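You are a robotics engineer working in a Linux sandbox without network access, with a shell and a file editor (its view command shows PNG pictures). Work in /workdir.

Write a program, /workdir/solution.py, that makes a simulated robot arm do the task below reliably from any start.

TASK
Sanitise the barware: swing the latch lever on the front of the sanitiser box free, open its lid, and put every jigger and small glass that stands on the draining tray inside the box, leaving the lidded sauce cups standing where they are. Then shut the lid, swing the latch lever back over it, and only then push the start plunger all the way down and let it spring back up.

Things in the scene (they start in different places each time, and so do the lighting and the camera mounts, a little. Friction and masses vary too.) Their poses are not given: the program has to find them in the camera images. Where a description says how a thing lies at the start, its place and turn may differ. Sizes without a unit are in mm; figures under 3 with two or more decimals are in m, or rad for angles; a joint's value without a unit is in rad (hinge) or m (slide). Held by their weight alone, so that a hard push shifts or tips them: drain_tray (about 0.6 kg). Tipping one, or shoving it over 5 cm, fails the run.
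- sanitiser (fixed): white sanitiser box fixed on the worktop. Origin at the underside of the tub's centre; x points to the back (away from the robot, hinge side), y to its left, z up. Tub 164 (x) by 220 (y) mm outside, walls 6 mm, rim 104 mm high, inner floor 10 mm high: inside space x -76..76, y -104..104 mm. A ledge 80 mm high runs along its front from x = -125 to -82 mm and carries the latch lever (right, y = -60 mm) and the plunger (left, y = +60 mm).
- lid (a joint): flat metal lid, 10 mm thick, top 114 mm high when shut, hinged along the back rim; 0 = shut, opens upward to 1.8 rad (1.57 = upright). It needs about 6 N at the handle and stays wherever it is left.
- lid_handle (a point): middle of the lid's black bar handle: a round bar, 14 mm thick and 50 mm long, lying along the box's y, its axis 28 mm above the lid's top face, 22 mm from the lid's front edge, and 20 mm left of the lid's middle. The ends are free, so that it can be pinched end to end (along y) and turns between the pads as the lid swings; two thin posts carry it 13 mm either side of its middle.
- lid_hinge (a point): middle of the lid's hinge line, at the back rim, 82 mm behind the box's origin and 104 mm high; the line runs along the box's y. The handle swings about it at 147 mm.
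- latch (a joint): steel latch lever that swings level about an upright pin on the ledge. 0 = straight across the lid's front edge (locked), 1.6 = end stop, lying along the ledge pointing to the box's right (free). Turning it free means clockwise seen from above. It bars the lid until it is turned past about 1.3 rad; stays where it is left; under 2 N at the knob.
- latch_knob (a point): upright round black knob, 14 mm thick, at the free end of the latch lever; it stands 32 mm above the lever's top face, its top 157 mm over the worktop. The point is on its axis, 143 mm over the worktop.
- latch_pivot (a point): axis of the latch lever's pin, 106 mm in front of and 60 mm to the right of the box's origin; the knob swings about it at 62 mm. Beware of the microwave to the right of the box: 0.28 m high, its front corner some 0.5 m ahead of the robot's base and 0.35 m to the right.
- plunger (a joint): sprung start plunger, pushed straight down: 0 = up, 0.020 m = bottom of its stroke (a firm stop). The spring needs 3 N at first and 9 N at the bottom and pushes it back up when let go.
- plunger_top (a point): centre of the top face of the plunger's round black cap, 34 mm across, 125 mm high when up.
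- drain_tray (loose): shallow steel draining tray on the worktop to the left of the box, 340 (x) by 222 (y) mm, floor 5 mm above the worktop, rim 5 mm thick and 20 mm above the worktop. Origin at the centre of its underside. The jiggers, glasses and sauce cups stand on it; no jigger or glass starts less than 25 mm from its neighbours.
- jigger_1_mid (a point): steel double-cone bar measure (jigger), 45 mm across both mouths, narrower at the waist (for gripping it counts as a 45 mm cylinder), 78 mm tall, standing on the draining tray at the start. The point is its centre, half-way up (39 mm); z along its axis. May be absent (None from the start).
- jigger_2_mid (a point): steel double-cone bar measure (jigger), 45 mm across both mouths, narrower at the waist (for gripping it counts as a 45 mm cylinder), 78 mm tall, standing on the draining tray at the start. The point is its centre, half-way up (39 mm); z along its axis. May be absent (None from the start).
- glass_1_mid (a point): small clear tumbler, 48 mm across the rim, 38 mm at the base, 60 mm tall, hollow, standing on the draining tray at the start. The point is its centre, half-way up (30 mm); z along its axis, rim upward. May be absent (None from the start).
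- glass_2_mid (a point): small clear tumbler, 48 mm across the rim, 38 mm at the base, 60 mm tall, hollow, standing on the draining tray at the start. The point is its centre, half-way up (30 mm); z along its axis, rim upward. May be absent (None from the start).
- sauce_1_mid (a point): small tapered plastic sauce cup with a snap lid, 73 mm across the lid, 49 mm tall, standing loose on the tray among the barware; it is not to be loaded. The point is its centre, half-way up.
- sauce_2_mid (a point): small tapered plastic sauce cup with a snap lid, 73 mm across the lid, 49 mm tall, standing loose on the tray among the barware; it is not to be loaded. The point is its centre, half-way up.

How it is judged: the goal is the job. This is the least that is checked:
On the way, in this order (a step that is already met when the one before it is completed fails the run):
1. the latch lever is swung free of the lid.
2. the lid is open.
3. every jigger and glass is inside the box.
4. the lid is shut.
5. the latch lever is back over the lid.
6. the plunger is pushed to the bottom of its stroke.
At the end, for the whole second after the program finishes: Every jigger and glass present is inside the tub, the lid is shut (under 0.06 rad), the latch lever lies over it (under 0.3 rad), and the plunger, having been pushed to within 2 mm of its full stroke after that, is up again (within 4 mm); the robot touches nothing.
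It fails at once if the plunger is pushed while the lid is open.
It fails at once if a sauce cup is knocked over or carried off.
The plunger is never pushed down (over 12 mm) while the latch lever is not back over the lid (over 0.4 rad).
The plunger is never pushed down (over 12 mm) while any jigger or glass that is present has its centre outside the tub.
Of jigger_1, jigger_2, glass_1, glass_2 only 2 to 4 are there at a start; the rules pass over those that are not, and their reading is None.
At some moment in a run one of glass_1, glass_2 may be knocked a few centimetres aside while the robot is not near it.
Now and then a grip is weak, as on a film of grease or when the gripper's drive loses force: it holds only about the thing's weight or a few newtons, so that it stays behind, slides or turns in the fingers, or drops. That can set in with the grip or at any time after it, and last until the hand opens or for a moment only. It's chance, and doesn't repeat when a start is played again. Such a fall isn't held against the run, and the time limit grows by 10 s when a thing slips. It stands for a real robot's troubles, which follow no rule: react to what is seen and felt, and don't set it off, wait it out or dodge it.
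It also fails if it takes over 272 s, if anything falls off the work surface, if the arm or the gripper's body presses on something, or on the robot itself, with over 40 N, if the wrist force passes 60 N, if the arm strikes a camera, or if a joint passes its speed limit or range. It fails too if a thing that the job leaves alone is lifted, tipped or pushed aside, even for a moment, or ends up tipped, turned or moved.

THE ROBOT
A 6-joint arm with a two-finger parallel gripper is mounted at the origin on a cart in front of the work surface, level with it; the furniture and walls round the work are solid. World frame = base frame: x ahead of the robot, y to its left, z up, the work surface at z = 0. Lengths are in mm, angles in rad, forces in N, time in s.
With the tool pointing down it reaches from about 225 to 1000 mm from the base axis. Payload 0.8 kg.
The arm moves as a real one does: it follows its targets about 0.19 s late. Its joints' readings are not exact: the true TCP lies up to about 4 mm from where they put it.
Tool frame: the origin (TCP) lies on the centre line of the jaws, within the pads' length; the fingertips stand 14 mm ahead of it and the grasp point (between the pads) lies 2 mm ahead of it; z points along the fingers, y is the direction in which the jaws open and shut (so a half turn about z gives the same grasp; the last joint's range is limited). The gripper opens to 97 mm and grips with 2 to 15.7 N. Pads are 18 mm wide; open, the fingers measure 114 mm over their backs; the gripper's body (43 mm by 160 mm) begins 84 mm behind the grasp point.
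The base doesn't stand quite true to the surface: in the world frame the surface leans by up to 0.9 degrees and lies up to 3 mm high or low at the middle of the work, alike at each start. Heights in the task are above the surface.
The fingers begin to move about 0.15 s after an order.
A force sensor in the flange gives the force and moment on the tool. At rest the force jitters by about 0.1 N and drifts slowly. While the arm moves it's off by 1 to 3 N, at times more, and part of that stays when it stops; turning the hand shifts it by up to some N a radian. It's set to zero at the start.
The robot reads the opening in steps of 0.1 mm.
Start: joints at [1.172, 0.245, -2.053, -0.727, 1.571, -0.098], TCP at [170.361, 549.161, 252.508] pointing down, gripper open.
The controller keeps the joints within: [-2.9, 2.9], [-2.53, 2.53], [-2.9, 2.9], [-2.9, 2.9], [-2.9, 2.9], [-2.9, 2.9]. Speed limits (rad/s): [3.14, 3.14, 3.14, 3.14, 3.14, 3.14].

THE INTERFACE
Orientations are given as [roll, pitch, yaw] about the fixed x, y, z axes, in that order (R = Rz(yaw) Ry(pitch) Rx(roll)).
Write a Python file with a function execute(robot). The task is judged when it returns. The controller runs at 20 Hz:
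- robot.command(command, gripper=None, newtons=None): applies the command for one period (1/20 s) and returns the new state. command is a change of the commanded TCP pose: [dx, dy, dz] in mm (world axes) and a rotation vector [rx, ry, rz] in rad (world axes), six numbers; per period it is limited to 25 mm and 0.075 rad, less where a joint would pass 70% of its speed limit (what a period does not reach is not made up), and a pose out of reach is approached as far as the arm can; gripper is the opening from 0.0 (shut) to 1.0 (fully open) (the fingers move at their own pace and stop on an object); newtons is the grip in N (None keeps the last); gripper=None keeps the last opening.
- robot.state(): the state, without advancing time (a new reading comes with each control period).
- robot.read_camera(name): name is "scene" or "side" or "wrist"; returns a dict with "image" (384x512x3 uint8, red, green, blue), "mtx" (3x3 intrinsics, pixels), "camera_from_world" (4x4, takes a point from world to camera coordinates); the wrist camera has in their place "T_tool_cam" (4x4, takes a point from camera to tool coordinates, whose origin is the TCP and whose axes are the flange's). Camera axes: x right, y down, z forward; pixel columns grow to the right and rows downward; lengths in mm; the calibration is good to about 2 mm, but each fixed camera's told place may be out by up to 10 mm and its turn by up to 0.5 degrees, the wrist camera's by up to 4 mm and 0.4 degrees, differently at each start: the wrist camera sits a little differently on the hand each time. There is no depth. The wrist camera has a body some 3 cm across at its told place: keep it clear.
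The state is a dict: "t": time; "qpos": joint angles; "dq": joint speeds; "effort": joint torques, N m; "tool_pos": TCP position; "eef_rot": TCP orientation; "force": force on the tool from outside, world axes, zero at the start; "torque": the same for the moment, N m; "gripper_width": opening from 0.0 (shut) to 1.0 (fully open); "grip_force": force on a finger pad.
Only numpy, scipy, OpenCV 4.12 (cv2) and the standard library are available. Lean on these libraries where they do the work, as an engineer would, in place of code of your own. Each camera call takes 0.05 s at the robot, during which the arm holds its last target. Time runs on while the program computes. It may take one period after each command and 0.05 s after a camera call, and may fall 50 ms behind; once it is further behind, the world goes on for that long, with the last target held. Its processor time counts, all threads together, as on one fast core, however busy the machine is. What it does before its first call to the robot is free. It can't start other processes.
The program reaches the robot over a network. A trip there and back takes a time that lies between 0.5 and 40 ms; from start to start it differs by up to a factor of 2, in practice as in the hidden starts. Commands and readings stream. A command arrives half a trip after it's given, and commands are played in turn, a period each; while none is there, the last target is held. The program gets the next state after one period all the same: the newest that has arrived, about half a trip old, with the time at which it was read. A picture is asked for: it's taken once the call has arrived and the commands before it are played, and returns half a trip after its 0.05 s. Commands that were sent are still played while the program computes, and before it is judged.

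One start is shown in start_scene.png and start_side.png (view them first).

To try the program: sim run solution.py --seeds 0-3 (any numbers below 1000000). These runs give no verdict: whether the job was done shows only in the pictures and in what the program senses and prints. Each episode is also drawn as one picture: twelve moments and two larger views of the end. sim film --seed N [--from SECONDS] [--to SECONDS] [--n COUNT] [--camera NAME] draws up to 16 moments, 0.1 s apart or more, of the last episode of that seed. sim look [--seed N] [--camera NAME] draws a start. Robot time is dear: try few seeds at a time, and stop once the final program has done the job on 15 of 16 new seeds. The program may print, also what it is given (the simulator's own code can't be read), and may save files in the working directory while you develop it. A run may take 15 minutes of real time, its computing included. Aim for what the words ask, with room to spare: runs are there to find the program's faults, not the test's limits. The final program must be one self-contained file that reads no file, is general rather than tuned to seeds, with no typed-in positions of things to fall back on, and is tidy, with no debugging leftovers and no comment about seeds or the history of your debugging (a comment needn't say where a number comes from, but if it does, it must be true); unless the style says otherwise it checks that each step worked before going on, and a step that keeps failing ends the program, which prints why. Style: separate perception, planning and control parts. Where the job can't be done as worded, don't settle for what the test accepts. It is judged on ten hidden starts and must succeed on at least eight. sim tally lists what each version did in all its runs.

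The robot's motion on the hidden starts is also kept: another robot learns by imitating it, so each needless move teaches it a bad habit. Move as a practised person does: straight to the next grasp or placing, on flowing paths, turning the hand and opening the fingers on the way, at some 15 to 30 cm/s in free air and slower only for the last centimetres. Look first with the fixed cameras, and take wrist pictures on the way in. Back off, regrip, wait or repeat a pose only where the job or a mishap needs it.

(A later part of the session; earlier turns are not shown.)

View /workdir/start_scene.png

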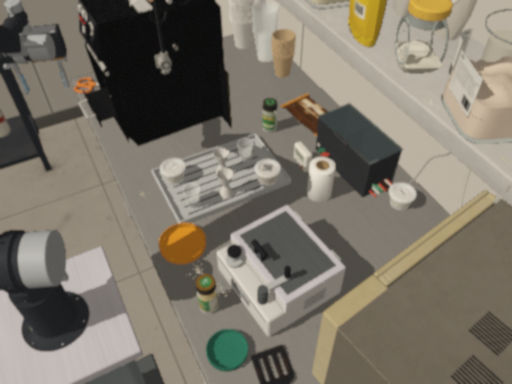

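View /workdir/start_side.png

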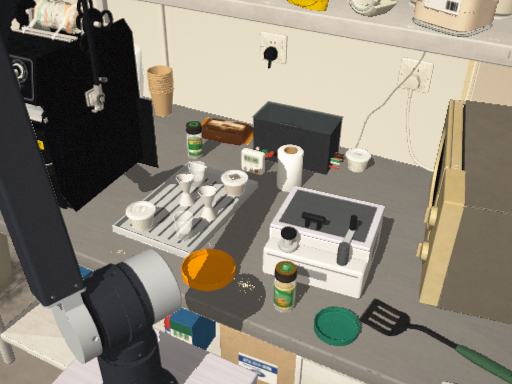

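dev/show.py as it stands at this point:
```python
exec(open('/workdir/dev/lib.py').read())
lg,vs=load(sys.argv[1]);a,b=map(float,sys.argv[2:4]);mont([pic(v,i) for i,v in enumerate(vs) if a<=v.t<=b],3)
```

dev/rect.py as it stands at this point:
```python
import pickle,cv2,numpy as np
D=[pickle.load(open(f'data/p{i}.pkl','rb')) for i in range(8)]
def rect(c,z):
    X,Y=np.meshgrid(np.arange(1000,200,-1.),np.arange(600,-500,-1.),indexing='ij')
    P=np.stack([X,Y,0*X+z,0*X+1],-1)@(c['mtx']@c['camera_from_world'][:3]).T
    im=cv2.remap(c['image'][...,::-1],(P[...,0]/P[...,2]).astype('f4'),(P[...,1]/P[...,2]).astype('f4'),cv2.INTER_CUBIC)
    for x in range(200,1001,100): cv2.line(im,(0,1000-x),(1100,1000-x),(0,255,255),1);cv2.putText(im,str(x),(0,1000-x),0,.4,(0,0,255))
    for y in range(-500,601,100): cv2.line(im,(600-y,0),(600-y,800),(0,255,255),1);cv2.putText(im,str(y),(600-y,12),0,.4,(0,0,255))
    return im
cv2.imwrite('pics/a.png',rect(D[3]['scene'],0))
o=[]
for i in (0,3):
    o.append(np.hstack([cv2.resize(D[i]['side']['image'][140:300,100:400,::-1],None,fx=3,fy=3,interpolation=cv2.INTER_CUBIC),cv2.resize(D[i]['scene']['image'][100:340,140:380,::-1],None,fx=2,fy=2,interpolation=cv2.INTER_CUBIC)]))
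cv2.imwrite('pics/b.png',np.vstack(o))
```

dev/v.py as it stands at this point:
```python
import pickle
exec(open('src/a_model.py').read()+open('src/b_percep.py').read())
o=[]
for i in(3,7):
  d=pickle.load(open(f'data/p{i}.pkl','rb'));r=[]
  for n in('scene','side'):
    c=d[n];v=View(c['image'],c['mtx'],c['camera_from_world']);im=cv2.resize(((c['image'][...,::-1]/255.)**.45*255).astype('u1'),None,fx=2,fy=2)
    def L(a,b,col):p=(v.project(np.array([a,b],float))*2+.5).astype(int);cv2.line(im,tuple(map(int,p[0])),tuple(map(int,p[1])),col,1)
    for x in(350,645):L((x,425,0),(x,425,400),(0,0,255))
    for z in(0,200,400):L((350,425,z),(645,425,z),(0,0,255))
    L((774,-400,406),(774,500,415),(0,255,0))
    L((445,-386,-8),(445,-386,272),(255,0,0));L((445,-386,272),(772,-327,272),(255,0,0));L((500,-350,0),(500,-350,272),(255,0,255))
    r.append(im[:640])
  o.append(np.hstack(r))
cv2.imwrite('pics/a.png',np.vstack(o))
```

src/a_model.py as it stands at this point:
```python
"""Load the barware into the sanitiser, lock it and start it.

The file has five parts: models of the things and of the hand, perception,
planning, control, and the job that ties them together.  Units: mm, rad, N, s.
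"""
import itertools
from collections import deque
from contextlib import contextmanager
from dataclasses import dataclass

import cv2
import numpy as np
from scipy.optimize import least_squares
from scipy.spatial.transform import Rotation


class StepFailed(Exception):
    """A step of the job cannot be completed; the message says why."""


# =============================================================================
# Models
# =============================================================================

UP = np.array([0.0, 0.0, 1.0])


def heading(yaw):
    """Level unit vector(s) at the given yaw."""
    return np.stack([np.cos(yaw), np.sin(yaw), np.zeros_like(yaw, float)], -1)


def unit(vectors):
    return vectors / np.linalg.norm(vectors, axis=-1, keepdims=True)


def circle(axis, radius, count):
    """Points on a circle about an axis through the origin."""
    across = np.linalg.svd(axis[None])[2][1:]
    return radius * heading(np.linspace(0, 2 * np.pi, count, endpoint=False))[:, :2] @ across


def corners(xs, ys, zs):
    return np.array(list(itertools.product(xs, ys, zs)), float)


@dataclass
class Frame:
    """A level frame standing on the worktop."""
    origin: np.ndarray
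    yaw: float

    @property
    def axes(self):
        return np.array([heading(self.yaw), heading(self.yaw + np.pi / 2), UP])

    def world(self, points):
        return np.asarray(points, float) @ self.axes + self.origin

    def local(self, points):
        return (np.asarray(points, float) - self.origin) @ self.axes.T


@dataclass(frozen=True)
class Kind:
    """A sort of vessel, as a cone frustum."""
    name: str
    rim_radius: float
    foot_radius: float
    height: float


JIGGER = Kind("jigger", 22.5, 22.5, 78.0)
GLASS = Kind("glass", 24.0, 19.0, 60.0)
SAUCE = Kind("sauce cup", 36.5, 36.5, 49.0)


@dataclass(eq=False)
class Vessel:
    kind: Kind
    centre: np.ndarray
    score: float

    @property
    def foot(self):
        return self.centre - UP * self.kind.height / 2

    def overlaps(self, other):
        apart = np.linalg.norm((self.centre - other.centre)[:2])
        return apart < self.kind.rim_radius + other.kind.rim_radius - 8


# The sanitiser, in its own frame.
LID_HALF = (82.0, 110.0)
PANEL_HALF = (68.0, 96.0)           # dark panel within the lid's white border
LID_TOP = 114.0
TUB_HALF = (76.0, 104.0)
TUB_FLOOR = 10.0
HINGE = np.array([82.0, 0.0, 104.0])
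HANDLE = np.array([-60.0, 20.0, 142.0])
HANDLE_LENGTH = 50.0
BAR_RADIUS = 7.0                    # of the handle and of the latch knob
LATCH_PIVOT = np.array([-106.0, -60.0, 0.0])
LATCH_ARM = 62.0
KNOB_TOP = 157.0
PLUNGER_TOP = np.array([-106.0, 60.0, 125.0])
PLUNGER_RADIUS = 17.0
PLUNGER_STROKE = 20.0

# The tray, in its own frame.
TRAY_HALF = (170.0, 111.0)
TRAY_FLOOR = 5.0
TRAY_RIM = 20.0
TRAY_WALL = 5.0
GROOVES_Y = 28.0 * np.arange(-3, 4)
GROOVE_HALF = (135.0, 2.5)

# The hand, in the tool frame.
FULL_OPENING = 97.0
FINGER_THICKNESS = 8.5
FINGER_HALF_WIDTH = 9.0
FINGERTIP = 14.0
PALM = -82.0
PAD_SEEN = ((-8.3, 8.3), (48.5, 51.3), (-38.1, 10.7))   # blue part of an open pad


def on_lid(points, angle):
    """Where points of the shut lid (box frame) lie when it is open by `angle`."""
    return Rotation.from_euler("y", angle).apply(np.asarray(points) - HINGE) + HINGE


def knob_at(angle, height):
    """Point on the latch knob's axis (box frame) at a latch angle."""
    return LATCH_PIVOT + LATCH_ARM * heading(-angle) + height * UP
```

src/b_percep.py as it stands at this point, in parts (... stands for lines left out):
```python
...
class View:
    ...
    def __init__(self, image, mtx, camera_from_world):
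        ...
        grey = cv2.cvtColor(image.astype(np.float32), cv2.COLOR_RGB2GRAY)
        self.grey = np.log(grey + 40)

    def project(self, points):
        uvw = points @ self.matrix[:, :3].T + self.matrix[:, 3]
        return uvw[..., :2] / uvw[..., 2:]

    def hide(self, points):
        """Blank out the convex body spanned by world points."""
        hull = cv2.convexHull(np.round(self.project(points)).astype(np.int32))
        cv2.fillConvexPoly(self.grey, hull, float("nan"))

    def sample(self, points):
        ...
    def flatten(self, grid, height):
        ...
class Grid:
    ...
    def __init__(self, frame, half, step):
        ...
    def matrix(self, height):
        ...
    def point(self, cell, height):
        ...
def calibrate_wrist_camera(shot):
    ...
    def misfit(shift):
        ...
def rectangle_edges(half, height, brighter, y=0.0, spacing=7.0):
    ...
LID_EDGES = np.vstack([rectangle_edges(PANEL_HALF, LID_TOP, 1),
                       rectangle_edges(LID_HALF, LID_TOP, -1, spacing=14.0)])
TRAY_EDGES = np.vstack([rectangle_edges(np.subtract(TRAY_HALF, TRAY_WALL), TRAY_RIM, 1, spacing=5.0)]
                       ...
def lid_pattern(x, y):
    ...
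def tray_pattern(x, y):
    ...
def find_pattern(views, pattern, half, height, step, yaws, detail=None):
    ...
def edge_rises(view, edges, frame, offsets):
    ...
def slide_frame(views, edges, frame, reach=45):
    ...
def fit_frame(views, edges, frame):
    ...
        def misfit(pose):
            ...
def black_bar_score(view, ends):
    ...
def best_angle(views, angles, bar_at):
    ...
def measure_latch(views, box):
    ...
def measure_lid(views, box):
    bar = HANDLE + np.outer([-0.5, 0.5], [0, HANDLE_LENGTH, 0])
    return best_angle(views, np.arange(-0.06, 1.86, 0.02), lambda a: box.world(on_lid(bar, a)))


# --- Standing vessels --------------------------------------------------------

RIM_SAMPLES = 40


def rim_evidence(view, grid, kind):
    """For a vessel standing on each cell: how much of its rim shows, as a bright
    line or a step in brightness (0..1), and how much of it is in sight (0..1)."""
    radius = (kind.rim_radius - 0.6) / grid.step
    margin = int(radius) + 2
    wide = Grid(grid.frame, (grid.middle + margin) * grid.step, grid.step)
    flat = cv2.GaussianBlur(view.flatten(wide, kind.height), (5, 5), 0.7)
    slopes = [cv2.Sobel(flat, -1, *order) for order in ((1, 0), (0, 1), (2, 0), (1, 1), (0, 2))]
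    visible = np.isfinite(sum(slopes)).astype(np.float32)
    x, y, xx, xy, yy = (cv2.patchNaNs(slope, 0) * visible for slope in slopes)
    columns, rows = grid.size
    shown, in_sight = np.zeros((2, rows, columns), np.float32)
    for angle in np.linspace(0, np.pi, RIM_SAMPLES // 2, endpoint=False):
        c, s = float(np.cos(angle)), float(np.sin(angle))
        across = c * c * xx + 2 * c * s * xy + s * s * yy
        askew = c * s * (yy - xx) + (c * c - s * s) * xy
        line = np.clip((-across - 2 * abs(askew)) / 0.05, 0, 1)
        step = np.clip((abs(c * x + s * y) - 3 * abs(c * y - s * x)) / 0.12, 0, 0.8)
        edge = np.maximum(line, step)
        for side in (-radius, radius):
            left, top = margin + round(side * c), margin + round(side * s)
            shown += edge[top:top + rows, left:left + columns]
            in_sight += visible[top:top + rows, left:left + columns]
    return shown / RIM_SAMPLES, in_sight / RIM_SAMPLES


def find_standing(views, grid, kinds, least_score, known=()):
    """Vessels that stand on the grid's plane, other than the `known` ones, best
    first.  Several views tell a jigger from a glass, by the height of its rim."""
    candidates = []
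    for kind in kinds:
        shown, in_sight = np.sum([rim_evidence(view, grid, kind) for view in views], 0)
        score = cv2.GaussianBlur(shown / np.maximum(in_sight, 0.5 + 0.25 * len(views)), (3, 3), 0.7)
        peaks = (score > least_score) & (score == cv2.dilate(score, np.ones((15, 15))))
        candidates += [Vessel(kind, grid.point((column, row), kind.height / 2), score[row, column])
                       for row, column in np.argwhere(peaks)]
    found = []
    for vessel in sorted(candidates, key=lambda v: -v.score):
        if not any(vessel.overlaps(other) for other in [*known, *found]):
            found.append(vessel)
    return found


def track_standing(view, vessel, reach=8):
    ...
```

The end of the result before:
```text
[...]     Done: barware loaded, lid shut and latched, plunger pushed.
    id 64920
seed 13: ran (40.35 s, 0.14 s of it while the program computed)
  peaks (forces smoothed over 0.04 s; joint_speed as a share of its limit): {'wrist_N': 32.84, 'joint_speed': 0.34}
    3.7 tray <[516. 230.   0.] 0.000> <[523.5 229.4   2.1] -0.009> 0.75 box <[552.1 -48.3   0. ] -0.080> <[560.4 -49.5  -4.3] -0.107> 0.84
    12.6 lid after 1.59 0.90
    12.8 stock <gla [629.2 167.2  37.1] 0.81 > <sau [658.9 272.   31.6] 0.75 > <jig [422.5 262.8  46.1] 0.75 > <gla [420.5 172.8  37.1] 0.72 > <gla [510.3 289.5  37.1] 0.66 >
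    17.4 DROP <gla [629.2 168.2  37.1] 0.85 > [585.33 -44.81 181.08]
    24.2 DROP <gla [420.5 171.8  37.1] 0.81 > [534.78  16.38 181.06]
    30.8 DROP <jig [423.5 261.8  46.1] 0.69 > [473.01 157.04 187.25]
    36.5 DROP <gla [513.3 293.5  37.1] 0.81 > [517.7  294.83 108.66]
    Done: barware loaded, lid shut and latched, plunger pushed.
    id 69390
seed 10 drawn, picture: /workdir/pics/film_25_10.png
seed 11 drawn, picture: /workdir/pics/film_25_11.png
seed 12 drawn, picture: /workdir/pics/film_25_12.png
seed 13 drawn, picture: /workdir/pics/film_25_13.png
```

```bash
cd /workdir; cat > dev/t4.py <<'E'
exec(open('/workdir/dev/lib.py').read())
a=[];b=[]
for k in(75683,51088,64920,69390):
    lg,vs=load(k);a+=[pic(v,k) for v in vs[3:6]]
    for i,v in enumerate(vs):
        if i>3 and abs(v.focal-489)<2:b+=[pic(vs[i-1],f'{k} {i-1}')]
    print(k,[(round(s['t'],1),s['force'].round()) for _,_,s in lg if np.linalg.norm(s['force'])>31])
mont(a,3);mont(b,4,'pics/b.png')
E
python3 dev/t4.py
```

View /workdir/pics/a.png

View /workdir/pics/b.png

```text
75683 [(36.6, array([-6., -3., 34.])), (36.7, array([-6., -3., 36.])), (36.7, array([-6., -3., 37.])), (36.8, array([-6., -3., 37.])), (36.8, array([-6., -3., 37.])), (36.9, array([-6., -3., 38.])), (36.9, array([-6., -3., 38.])), (37.0, array([-7., -3., 38.])), (37.0, array([-6., -3., 38.])), (37.1, array([-6., -3., 38.])), (37.1, array([-7., -3., 39.])), (37.2, array([-6., -3., 38.])), (37.2, array([-6., -2., 38.])), (37.3, array([-6., -2., 38.])), (37.3, array([-6., -3., 38.])), (37.4, array([-6., -2., 38.])), (37.4, array([-6., -3., 38.])), (37.5, array([-2., -1., 35.]))]
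51088 []
64920 [(41.8, array([-8., -0., 35.])), (41.9, array([-8., -1., 42.])), (41.9, array([-8., -1., 42.])), (42.0, array([-8., -1., 43.])), (42.0, array([-8., -2., 42.])), (42.1, array([-8., -1., 41.])), (42.1, array([-8., -1., 42.])), (42.2, array([-9., -1., 42.])), (42.2, array([-9., -2., 43.])), (42.3, array([-10.,  -1.,  43.])), (42.3, array([-9., -2., 43.])), (42.4, array([-9., -2., 43.])), (42.4, array([-9., -1., 43.])), (42.5, array([-9., -2., 43.])), (42.5, array([-10.,  -2.,  43.])), (42.6, array([-9., -2., 43.])), (42.6, array([-9., -2., 43.])), (42.7, array([-9., -2., 43.])), (42.7, array([-5.,  0., 38.]))]
69390 [(35.4, array([-4., -0., 31.])), (35.5, array([-4., -0., 31.])), (35.5, array([-4.,  0., 32.])), (35.5, array([-4.,  0., 32.])), (35.6, array([-4.,  0., 32.])), (35.6, array([-4., -0., 32.])), (35.7, array([-4., -0., 32.])), (35.8, array([-5.,  0., 32.])), (35.8, array([-5., -0., 32.])), (35.9, array([-5., -0., 32.])), (35.9, array([-5.,  0., 32.])), (36.0, array([-4., -0., 32.])), (36.0, array([-4.,  0., 32.]))]
```

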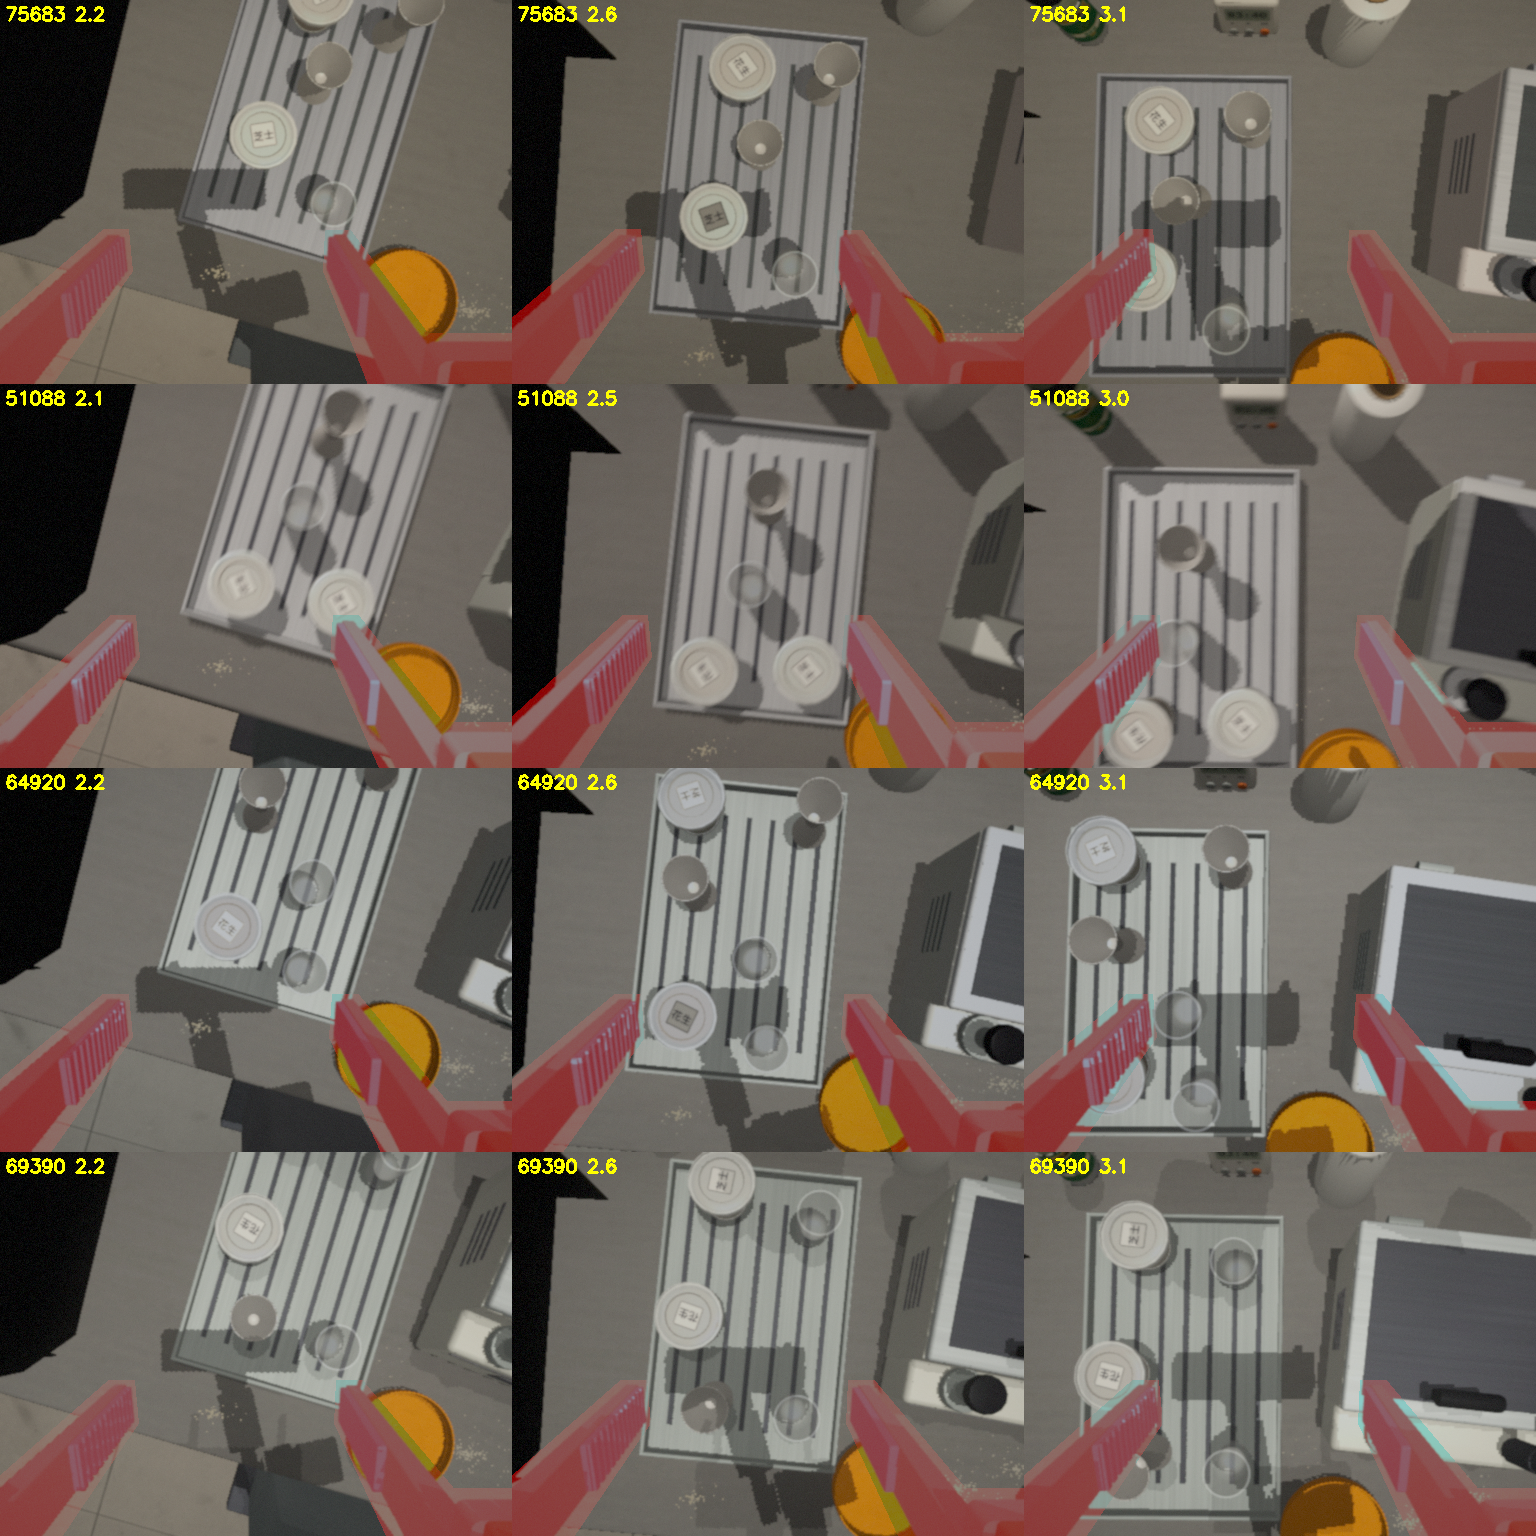

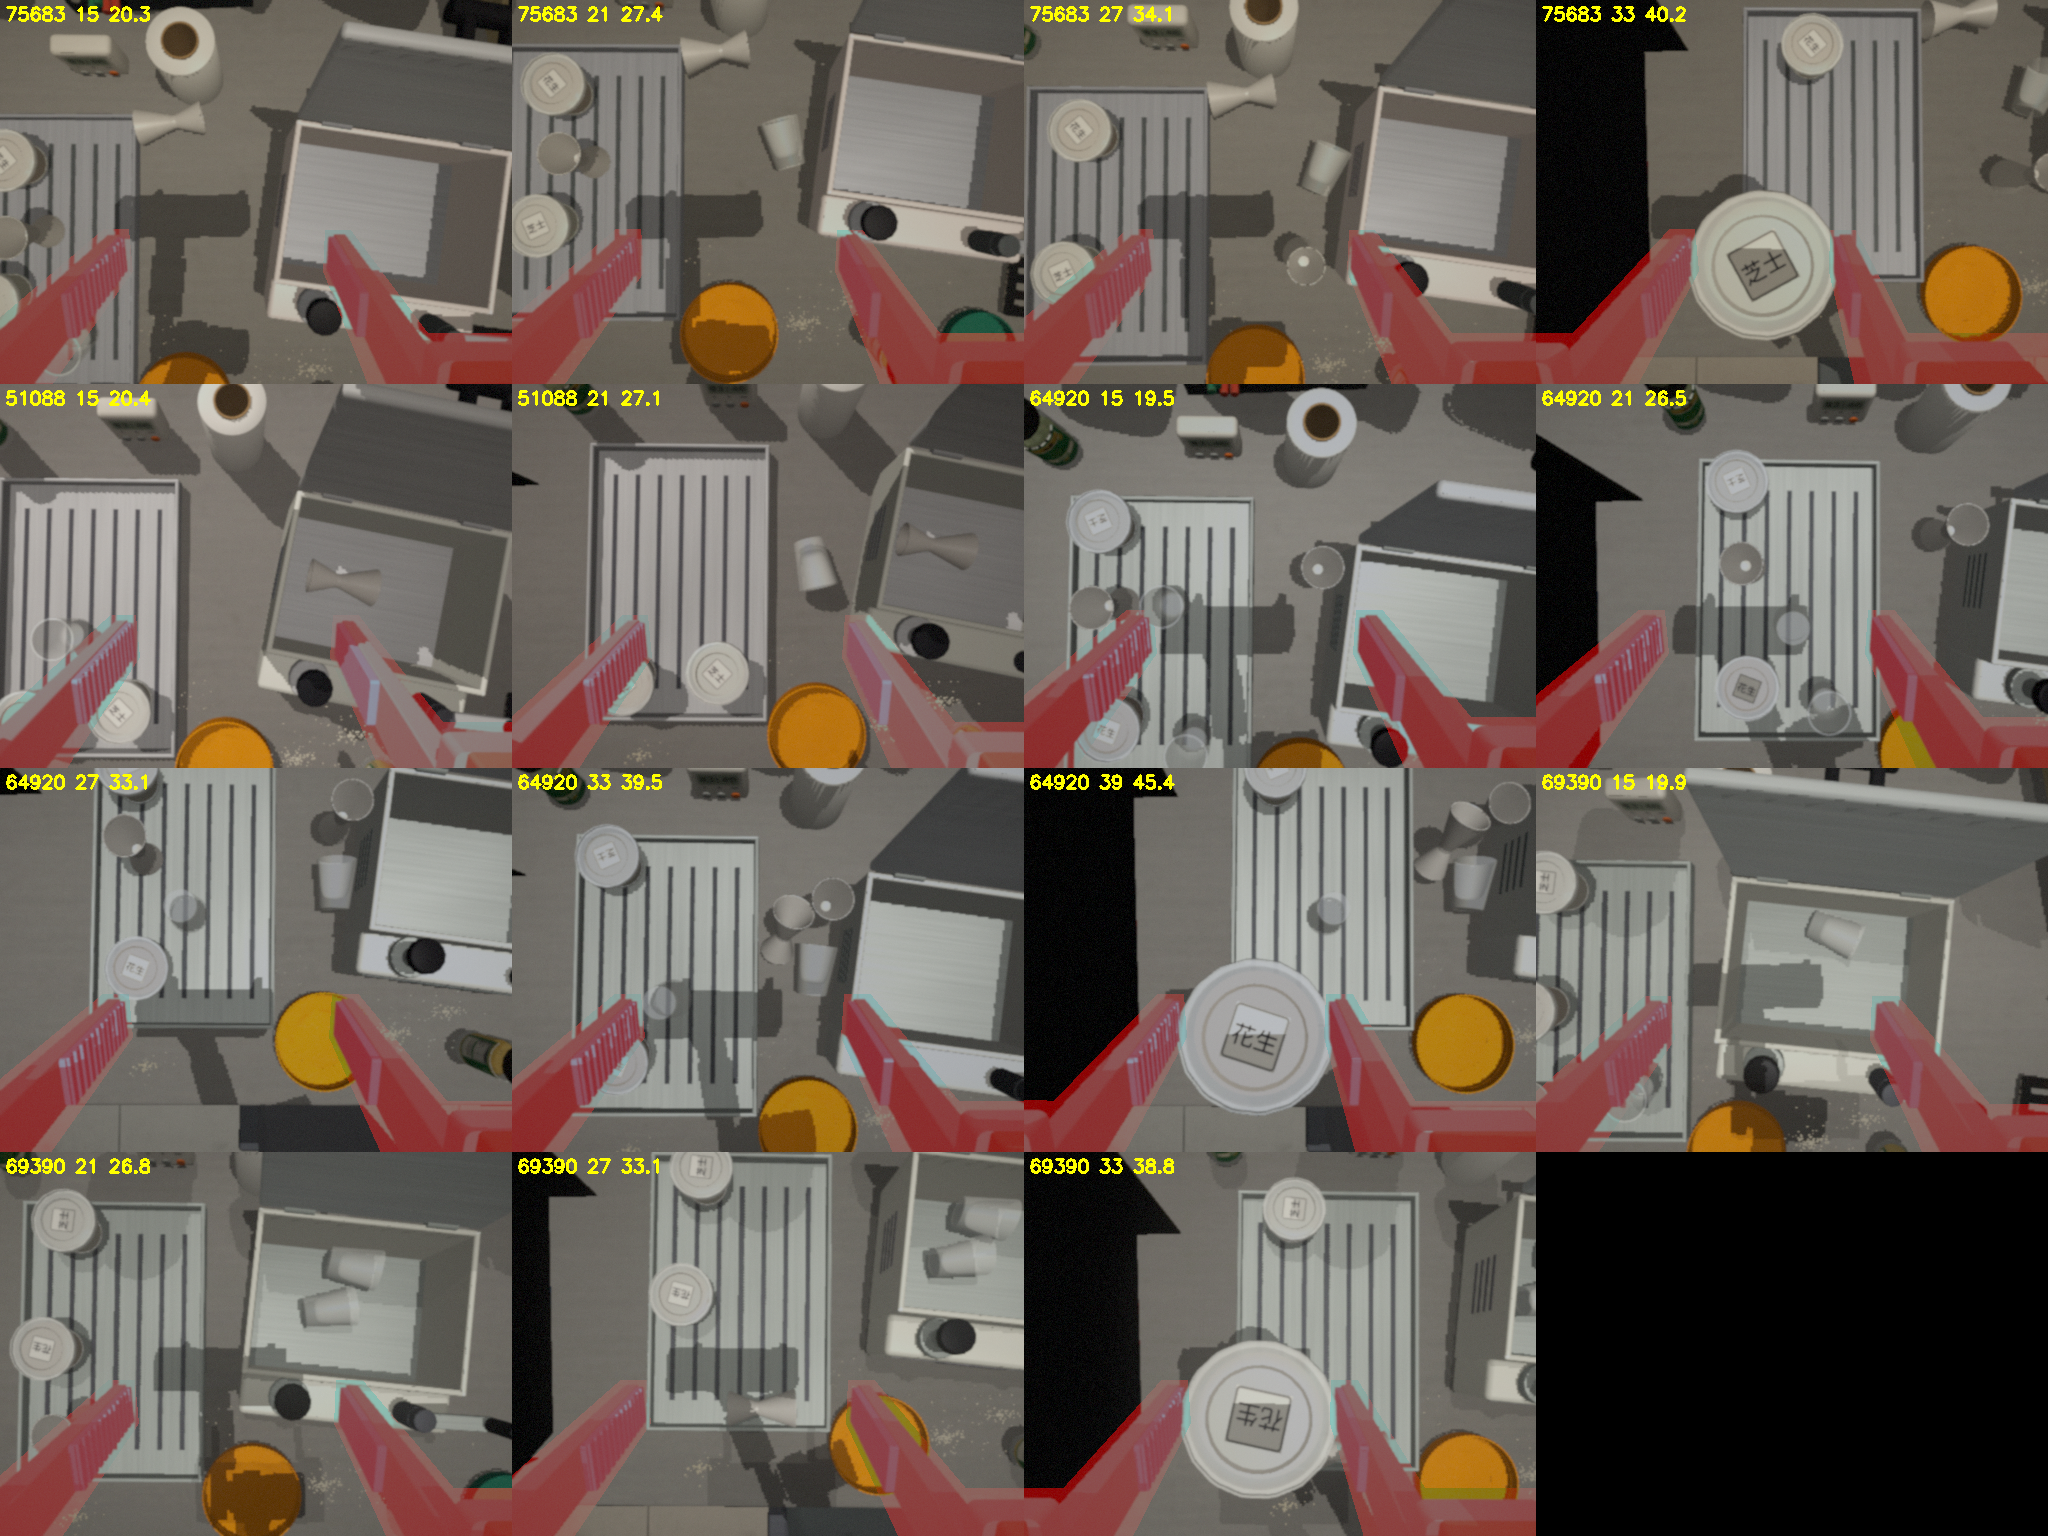

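```bash
cd /workdir; python3 - <<'E'
s=open('src/a_model.py').read()
i=s.index("@dataclass(frozen=True)");j=s.index("# The sanitiser, in")
s=s[:i]+'''@dataclass(frozen=True)
class Kind:
    """A sort of vessel, as two cones joined at the waist."""
    name: str
    rim_radius: float
    waist_radius: float
    foot_radius: float
    height: float


JIGGER = Kind("jigger", 22.5, 9.5, 22.5, 78.0)
GLASS = Kind("glass", 24.0, 21.5, 19.0, 60.0)
SAUCE = Kind("sauce cup", 36.5, 36.5, 36.5, 49.0)
SAUCE_LID_RING = 25.0               # radius of the ring moulded in a sauce cup's lid


@dataclass(eq=False)
class Vessel:
    kind: Kind
    centre: np.ndarray
    axis: np.ndarray                # unit vector from the foot to the rim
    score: float = 1.0              # how clearly it was seen

    @property
    def upright(self):
        return self.axis[2] > 0.999

    @property
    def bottom(self):
        """Height of its lowest point."""
        return self.centre[2] - resting_height(self.kind, self.axis)

    def distance(self, points):
        """From points to the cylinder that holds the vessel; negative inside it."""
        along = (points - self.centre) @ self.axis
        across = np.linalg.norm(points - self.centre - along[..., None] * self.axis, axis=-1)
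        return np.maximum(across - self.kind.rim_radius, abs(along) - self.kind.height / 2)

    def overlaps(self, other):
        return other.distance(self.centre) < self.kind.rim_radius - 10


def resting_height(kind, axis):
    """Height of a vessel's centre over the floor on which it rests."""
    steep = np.minimum(abs(axis[..., 2]), 1)
    return steep * kind.height / 2 + np.sqrt(1 - steep ** 2) * (kind.rim_radius + kind.foot_radius) / 2


'''+s[j:]
open('src/a_model.py','w').write(s)
s=open('src/b_percep.py').read()
s=s.replace('''def rim_evidence(view, grid, kind):
    """For a vessel standing on each cell: how much of its rim shows, as a bright
    line or a step in brightness (0..1), and how much of it is in sight (0..1)."""
    radius = (kind.rim_radius - 0.6) / grid.step''','''def ring_evidence(view, grid, radius, height):
    """For a level ring over each cell: how much of it shows, as a bright line or a
    step in brightness (0..1), and how much of it is in sight (0..1)."""
    radius = (radius - 0.6) / grid.step''').replace("view.flatten(wide, kind.height)","view.flatten(wide, height)").replace("RIM_SAMPLES","RING_SAMPLES")
s=s[:s.index("def find_standing")]+'''def ring_scores(views, grid, radius, height):
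    """Share of the ring in sight that shows, over all views; little sight scores low."""
    shown, in_sight = np.sum([ring_evidence(view, grid, radius, height) for view in views], 0)
    return cv2.GaussianBlur(shown / np.maximum(in_sight, 0.4 + 0.25 * len(views)), (3, 3), 0.7)


def find_standing(views, grid, kinds, least_score, known=()):
    """Vessels that stand on the grid's plane, other than the `known` ones, best
    first.  Several views tell a jigger from a glass, by the height of its rim."""
    candidates = []
    for kind in kinds:
        score = ring_scores(views, grid, kind.rim_radius, kind.height)
        if kind is SAUCE:
            score = np.sqrt(score * ring_scores(views, grid, SAUCE_LID_RING, kind.height))
        peaks = (score > least_score) & (score == cv2.dilate(score, np.ones((15, 15))))
        candidates += [Vessel(kind, grid.point((column, row), kind.height / 2), UP, score[row, column])
                       for row, column in np.argwhere(peaks)]
    return distinct(candidates, known)


def distinct(candidates, known):
    """The best of the candidates that have room beside each other and the known vessels."""
    found = []
    for vessel in sorted(candidates, key=lambda v: -v.score):
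        if not any(vessel.overlaps(other) for other in [*known, *found]):
            found.append(vessel)
    return found


# --- Fallen vessels ----------------------------------------------------------

EDGE_BINS = 16
TILE = 64


def edge_maps(view):
    """For each direction of an edge's normal, where the picture has such an edge (0..1)."""
    smooth = cv2.GaussianBlur(view.grey, (5, 5), 0.8)
    x, y = (cv2.patchNaNs(cv2.Sobel(smooth, -1, *order), 0) for order in ((1, 0), (0, 1)))
    scale = 1 / (cv2.magnitude(x, y) + 0.04)
    maps = []
    for angle in np.linspace(0, np.pi, EDGE_BINS, endpoint=False):
        c, s = float(np.cos(angle)), float(np.sin(angle))
        edge = np.maximum(abs(c * x + s * y) - 2 * abs(c * y - s * x), 0) * scale
        maps.append(cv2.blur(cv2.dilate(edge, np.ones((3, 3))) + edge, (3, 3)) / 2)
    return np.pad(maps, ((0, 0), (2 * TILE, 2 * TILE), (2 * TILE, 2 * TILE)))


def outlines(view, kind, centres, axes):
    """The outlines of a vessel in n poses, as indices into the edge maps (bin, row,
    column) and a flag for the points that face the camera, each of shape (n, points)."""
    sight = unit(view.eye - centres)
    steep = (sight * axes).sum(1, keepdims=True)
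    front = unit(sight - steep * axes + 1e-9)
    basis = np.stack([front, np.cross(axes, front), axes], 1)
    slope = steep / np.sqrt(np.maximum(1 - steep ** 2, 1e-6))
    half, around = kind.height / 2, np.linspace(0, 2 * np.pi, 24, endpoint=False)
    points, tangents, flags = [], [], []
    for end, radius in ((-half, kind.foot_radius), (half, kind.rim_radius)):
        limb = (radius - kind.waist_radius) / end * slope       # cosine of the cone's limb
        points.append(np.tile(radius * heading(around) + end * UP, (len(axes), 1, 1)))
        tangents.append(np.tile(heading(around + np.pi / 2), (len(axes), 1, 1)))
        flags.append((end * slope > 0.3 * half) | (np.cos(around) > limb))
        for side in (-1, 1):
            outward = heading(side * np.arccos(limb.clip(-1, 1)))
            wall = (radius - kind.waist_radius) * outward + end * UP
            points.append(kind.waist_radius * outward + np.linspace(0.1, 0.9, 7)[:, None] * wall)
            tangents.append(np.repeat(unit(wall), 7, 1))
            flags.append(np.repeat(abs(limb) < 1, 7, 1))
    points, tangents, flags = (np.concatenate(part, 1) for part in (points, tangents, flags))
    behind = np.sign(slope) * half - points[..., 2]
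    covered = np.hypot(points[..., 0] * slope + behind, points[..., 1] * slope) < kind.rim_radius * abs(slope)
    flags &= ~covered | (abs(behind) < 1)
    points = points @ basis + centres[:, None]
    pixels = view.project(points)
    du, dv = np.moveaxis(view.project(points + tangents @ basis) - pixels, -1, 0)
    bins = np.round(np.arctan2(-du, dv) * EDGE_BINS / np.pi).astype(int) % EDGE_BINS
    cells = np.round(pixels).astype(int).clip(-TILE, np.add(view.grey.shape[::-1], TILE)) + 2 * TILE
    return bins, cells[..., 1], cells[..., 0], flags


def sweep_for_vessel(view, kind, floor_at):
    """Rough candidates for a vessel standing, upturned or lying anywhere in a picture."""
    lying = heading(np.arange(0, np.pi if kind is JIGGER else 2 * np.pi, np.pi / 16))
    axes = np.vstack([[UP] if kind is JIGGER else [UP, -UP], lying])
    shifted = np.lib.stride_tricks.sliding_window_view(view.edges, (TILE, TILE), (1, 2))[..., ::2, ::2]
    candidates = []
    for row, column in itertools.product(*(range(TILE // 2, n, TILE) for n in view.grey.shape)):
        heights = floor_at(view.point_at((column, row), 25.0)) + resting_height(kind, axes)
        centres = view.point_at((column, row), heights[:, None])
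        for axis, height, bins, rows, columns, flags in zip(axes, heights, *outlines(view, kind, centres, axes)):
            scores = shifted[bins[flags], rows[flags] - TILE // 2, columns[flags] - TILE // 2].mean(0)
            _, score, _, cell = cv2.minMaxLoc(scores)
            if score > 0.25:
                pixel = np.array([column, row]) - TILE // 2 + 2 * np.array(cell)
                candidates.append(Vessel(kind, view.point_at(pixel, height), axis, score))
    return candidates


def fit_vessel(views, vessel, spread, floor_at):
    """The pose near a vessel's, within about `spread` (mm in x, y, z, then the axis's
    change), whose outline best matches the pictures: a shrinking random search."""
    random = np.random.default_rng(0)
    pose = np.r_[vessel.centre, vessel.axis]
    for shrink in (1, 0.8, 0.6, 0.45, 0.3, 0.2):
        trials = pose + np.vstack([np.zeros(6), random.normal(size=(80, 6))]) * spread * shrink
        centres, axes = trials[:, :3], unit(trials[:, 3:])
        resting = floor_at(pose[:3]) + resting_height(vessel.kind, axes)
        centres[:, 2] = centres[:, 2].clip(resting - 4, resting + 8)
        shown = in_sight = 0
        for view in views:
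            bins, rows, columns, flags = outlines(view, vessel.kind, centres, axes)
            shown = shown + (view.edges[bins, rows, columns] * flags).sum(1) / flags.sum(1)
            in_sight = in_sight + (view.in_sight[rows, columns] * flags).sum(1) / flags.sum(1)
        scores = shown / np.maximum(in_sight, 0.4 + 0.35 * len(views))
        pose = np.r_[centres[scores.argmax()], axes[scores.argmax()]]
    return Vessel(vessel.kind, pose[:3], pose[3:], scores.max())


def find_fallen(views, kind, known, floor_at):
    """Poses in which a vessel of this kind, other than the known ones, is seen; best first."""
    fits = []
    for view in views:
        for rough in distinct(sweep_for_vessel(view, kind, floor_at), known)[:6]:
            tip = 0.0 if abs(rough.axis[2]) == 1 else 0.1
            fits.append(fit_vessel(views, rough, [2.5, 2.5, 3, tip, tip, 1.5 * tip], floor_at))
    return distinct(fits, known)


def track(view, vessel, floor_at):
    """Update a vessel's pose from a closer picture; False if it is not there."""
    if vessel.upright:
        grid = Grid(Frame(np.r_[vessel.centre[:2], vessel.bottom], 0.0), (10, 10), 1.0)
        found = find_standing([view], grid, [vessel.kind], 0.55)
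    else:
        tip = 0.0 if abs(vessel.axis[2]) == 1 else 0.06
        fit = fit_vessel([view], vessel, [3, 3, 0.5, tip, tip, 0], floor_at)
        found = [fit] if fit.score > 0.33 else []
    if found:
        vessel.centre, vessel.axis, vessel.score = found[0].centre, found[0].axis, found[0].score
    return bool(found)


'''
s=s.replace('''    def hide(self''','''    def point_at(self, pixel, height):
        """The world point at this height that is seen at a pixel."""
        ray = np.linalg.solve(self.matrix[:, :3], [*pixel, 1.0])
        return self.eye + ray * (height - self.eye[2]) / ray[2]

    @cached_property
    def edges(self):
        return edge_maps(self)

    @cached_property
    def in_sight(self):
        return np.pad(np.isfinite(self.grey), 2 * TILE)

    def hide(self''')
open('src/b_percep.py','w').write(s)
s=open('src/a_model.py').read()
s=s.replace("import dataclass\n","import dataclass\nfrom functools import cached_property\n")
open('src/a_model.py','w').write(s)
E
cat > dev/t5.py <<'E'
exec(open('/workdir/dev/lib.py').read())
def F(L):return ' '.join(f"{v.kind.name[0]}{v.centre[:2].round().astype(int)}{v.score:.2f}" for v in L)
for f in sorted(glob.glob('data/r*.pkl')):
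    k=f[6:-4];lg,vs=load(k);V=vs[3:6]
    t0,sc=find_pattern(vs[1:3], tray_pattern, (160, 104), TRAY_FLOOR, 4,np.linspace(-0.24, 0.24, 13), detail=6)
    tr,fit=fit_frame(V,TRAY_EDGES,slide_frame(V[1:2],TRAY_EDGES,t0))
    g=Grid(Frame(tr.world(TRAY_FLOOR * UP), tr.yaw), np.subtract(TRAY_HALF, 18), 1.25)
    t=time.time();S=find_standing(V,g,[SAUCE],.2);B=find_standing(V,g,[GLASS,JIGGER],.3,S[:2]);t=time.time()-t
    alt=[max([c.score for c in find_standing(V,Grid(Frame(np.r_[b.centre[:2],b.bottom],0.),(14,14),1.25),[GLASS if b.kind is JIGGER else JIGGER],.1)]) for b in B if b.score>.5]
    print(k,f'{sc:.2f} {fit:.2f}',tr.origin.round(),F(S[:3]),'|',F(B[:5]),np.array(alt),f'{t:.2f}')
E
python3 dev/t5.py
cat > dev/t6.py <<'E'
exec(open('/workdir/dev/lib.py').read())
o=[]
for k,kinds in((75683,'jgj'),(51088,'jg'),(64920,'jggj'),(69390,'ggj')):
    lg,vs=load(k);tr=Frame(np.array([522,230,1.]),0.);g=Grid(Frame(tr.world(TRAY_FLOOR * UP), tr.yaw), np.subtract(TRAY_HALF, 18), 1.25);S=find_standing(vs[3:6],g,[SAUCE],.2)[:2]
    def fl(p):return 6. if (abs(tr.local(p)[:2])<TRAY_HALF).all() else (6. if p[1]<{75683:-60,51088:-10,64920:20,69390:55}[k] else -1.)
    for n,c in enumerate(kinds):
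        V=vs[14+6*n:16+6*n];kind=JIGGER if c=='j' else GLASS;known=S+find_standing(V,g,[GLASS,JIGGER],.58,S);t=time.time();R=find_fallen(V,kind,known,fl)
        print(k,n,c,f'{time.time()-t:.2f}',*[f"{v.centre.round()}{v.axis.round(1)}{v.score:.2f}" for v in R[:3]])
        im=pic(V[1],c)
        for v,col in zip(R,[(0,255,0),(255,0,0),(0,0,255)]):
            b,r,cc,f=outlines(V[1],kind,v.centre[None],v.axis[None])
            for p in zip(cc[f]-128,r[f]-128):cv2.circle(im,tuple(map(int,p)),1,col,-1)
        o.append(im)
mont(o)
E
python3 dev/t6.py
```

View /workdir/pics/a.png

```text
51088 0.42 0.72 [524. 227.  -0.] s[421 172]0.49 s[403 283]0.46 s[502 244]0.29 | j[596 231]0.68 g[503 243]0.63 g[469 209]0.36 j[551 229]0.32 g[463 256]0.31 [0.54 0.56] 0.11
62573 0.42 0.77 [522. 230.   2.] s[656 283]0.59 s[642 184]0.56 s[513 287]0.36 | j[419 242]0.77 j[537 203]0.74 g[422 167]0.71 g[511 285]0.71 [0.56 0.57 0.56 0.53] 0.11
63371 0.42 0.77 [521. 230.   1.] s[618 188]0.60 s[543 266]0.58 s[404 163]0.47 | g[407 164]0.83 j[632 289]0.83 g[426 253]0.80 j[504 172]0.76 j[598 274]0.36 [0.58 0.64 0.55 0.55] 0.11
64920 0.44 0.75 [522. 231.   2.] s[656 288]0.56 s[427 277]0.56 s[399 188]0.37 | j[648 156]0.77 j[561 280]0.74 g[402 187]0.73 g[489 206]0.69 j[453 184]0.33 [0.7  0.53 0.51 0.53] 0.11
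66106 0.61 0.71 [521. 231.   1.] s[389 273]0.47 s[514 293]0.45 s[631 171]0.38 | j[510 206]0.77 j[591 245]0.75 g[423 190]0.65 g[627 170]0.63 j[581 184]0.36 [0.53 0.59 0.48 0.52] 0.11
66179 0.56 0.71 [521. 232.   3.] s[390 286]0.71 s[643 287]0.67 s[554 215]0.36 | g[641 167]0.77 g[553 212]0.74 j[438 166]0.73 j[476 255]0.72 j[602 183]0.33 [0.6  0.54 0.45 0.58] 0.11
68258 0.40 0.69 [519. 232.   3.] s[510 184]0.47 s[624 192]0.45 s[398 174]0.39 | j[413 283]0.75 j[488 271]0.72 g[399 175]0.65 g[444 254]0.34 g[447 299]0.32 [0.72 0.54 0.48] 0.11
68862 0.49 0.74 [521. 231.   1.] s[414 195]0.48 s[611 179]0.39 s[592 273]0.31 | j[504 223]0.79 g[588 273]0.70 j[534 254]0.31 j[403 299]0.31 [0.52 0.5 ] 0.15
69390 0.57 0.75 [523. 229.   2.] s[659 272]0.65 s[510 293]0.64 s[417 173]0.41 | g[629 167]0.81 j[423 263]0.75 g[420 173]0.72 g[455 300]0.38 j[466 252]0.30 [0.64 0.54 0.44] 0.11
75683 0.61 0.80 [521. 232.   3.] s[472 276]0.69 s[630 258]0.67 s[418 186]0.33 | j[629 165]0.80 g[420 186]0.76 j[546 232]0.75 g[402 303]0.37 j[407 147]0.33 [0.49 0.58 0.5 ] 0.11
75683 0 j 0.53 [681.  75.  26.][-0.1  1.   0.1]0.55 [414.  57.  27.][0.2 1.  0.3]0.39 [ 646. -415.   25.][ 0.9  0.4 -0. ]0.39
75683 1 g 0.79 [476. -89.  44.][ 0.  0. -1.]0.58 [570.  -7.  23.][0.9 0.3 0.2]0.58 [ 668. -121.   32.][ 0.3  0.9 -0.2]0.55
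75683 2 j 0.52 [681.  77.  23.][-0.1  1.   0.1]0.58 [482.   4.  36.][0. 0. 1.]0.52 [471. -91.  41.][0. 0. 1.]0.45
51088 0 j 0.49 [566. -81.  27.][ 0.2  1.  -0.1]0.49 [413. -70.  30.][0.5 0.8 0. ]0.39 [636. 121.  38.][0.9 0.2 0.4]0.39
51088 1 g 0.71 [544.  63.  18.][-1.  -0.2  0.1]0.62 [728. 331.  32.][ 0.  0. -1.]0.56 [456. -40.  35.][ 0.  0. -1.]0.56
64920 0 j 0.50 [604.  40.  36.][0. 0. 1.]0.52 [758.  41.  34.][0. 0. 1.]0.39 [411.  73.  27.][-0.   1.   0.3]0.38
64920 1 g 0.79 [546. 151.  24.][1. 0. 0.]0.54 [648. 148.  33.][-0.9  0.1 -0.3]0.53 [488. 310.  33.][-1.   0.  -0.2]0.52
64920 2 g 0.73 [526.  46.  19.][ 1.  -0.1  0. ]0.64 [438. -20.  36.][ 0.  0. -1.]0.58 [392. 147.  27.][ 1.   0.  -0.1]0.53
64920 3 j 0.50 [603.  40.  34.][0. 0. 1.]0.49 [414. 134.  28.][-1.   0.3  0.1]0.40 [423. -13.  41.][0. 0. 1.]0.39
69390 0 g 0.65 [597. 267.  30.][-1.   0.1 -0.1]0.51 [606. -59.  29.][-0.4 -0.9  0.1]0.51 [445. -25.  27.][ 0.2  1.  -0. ]0.51
69390 1 g 0.69 [613. -62.  28.][-0.2 -1.   0.1]0.58 [563. -33.  24.][ 0.1 -1.  -0. ]0.58 [435. 143.  27.][ 1.   0.  -0.1]0.53
69390 2 j 0.47 [464.  19.  42.][0. 0. 1.]0.48 [380. 204.  29.][-0.1  1.   0.1]0.46 [637. 459.  20.][-0.7  0.7  0. ]0.40
```

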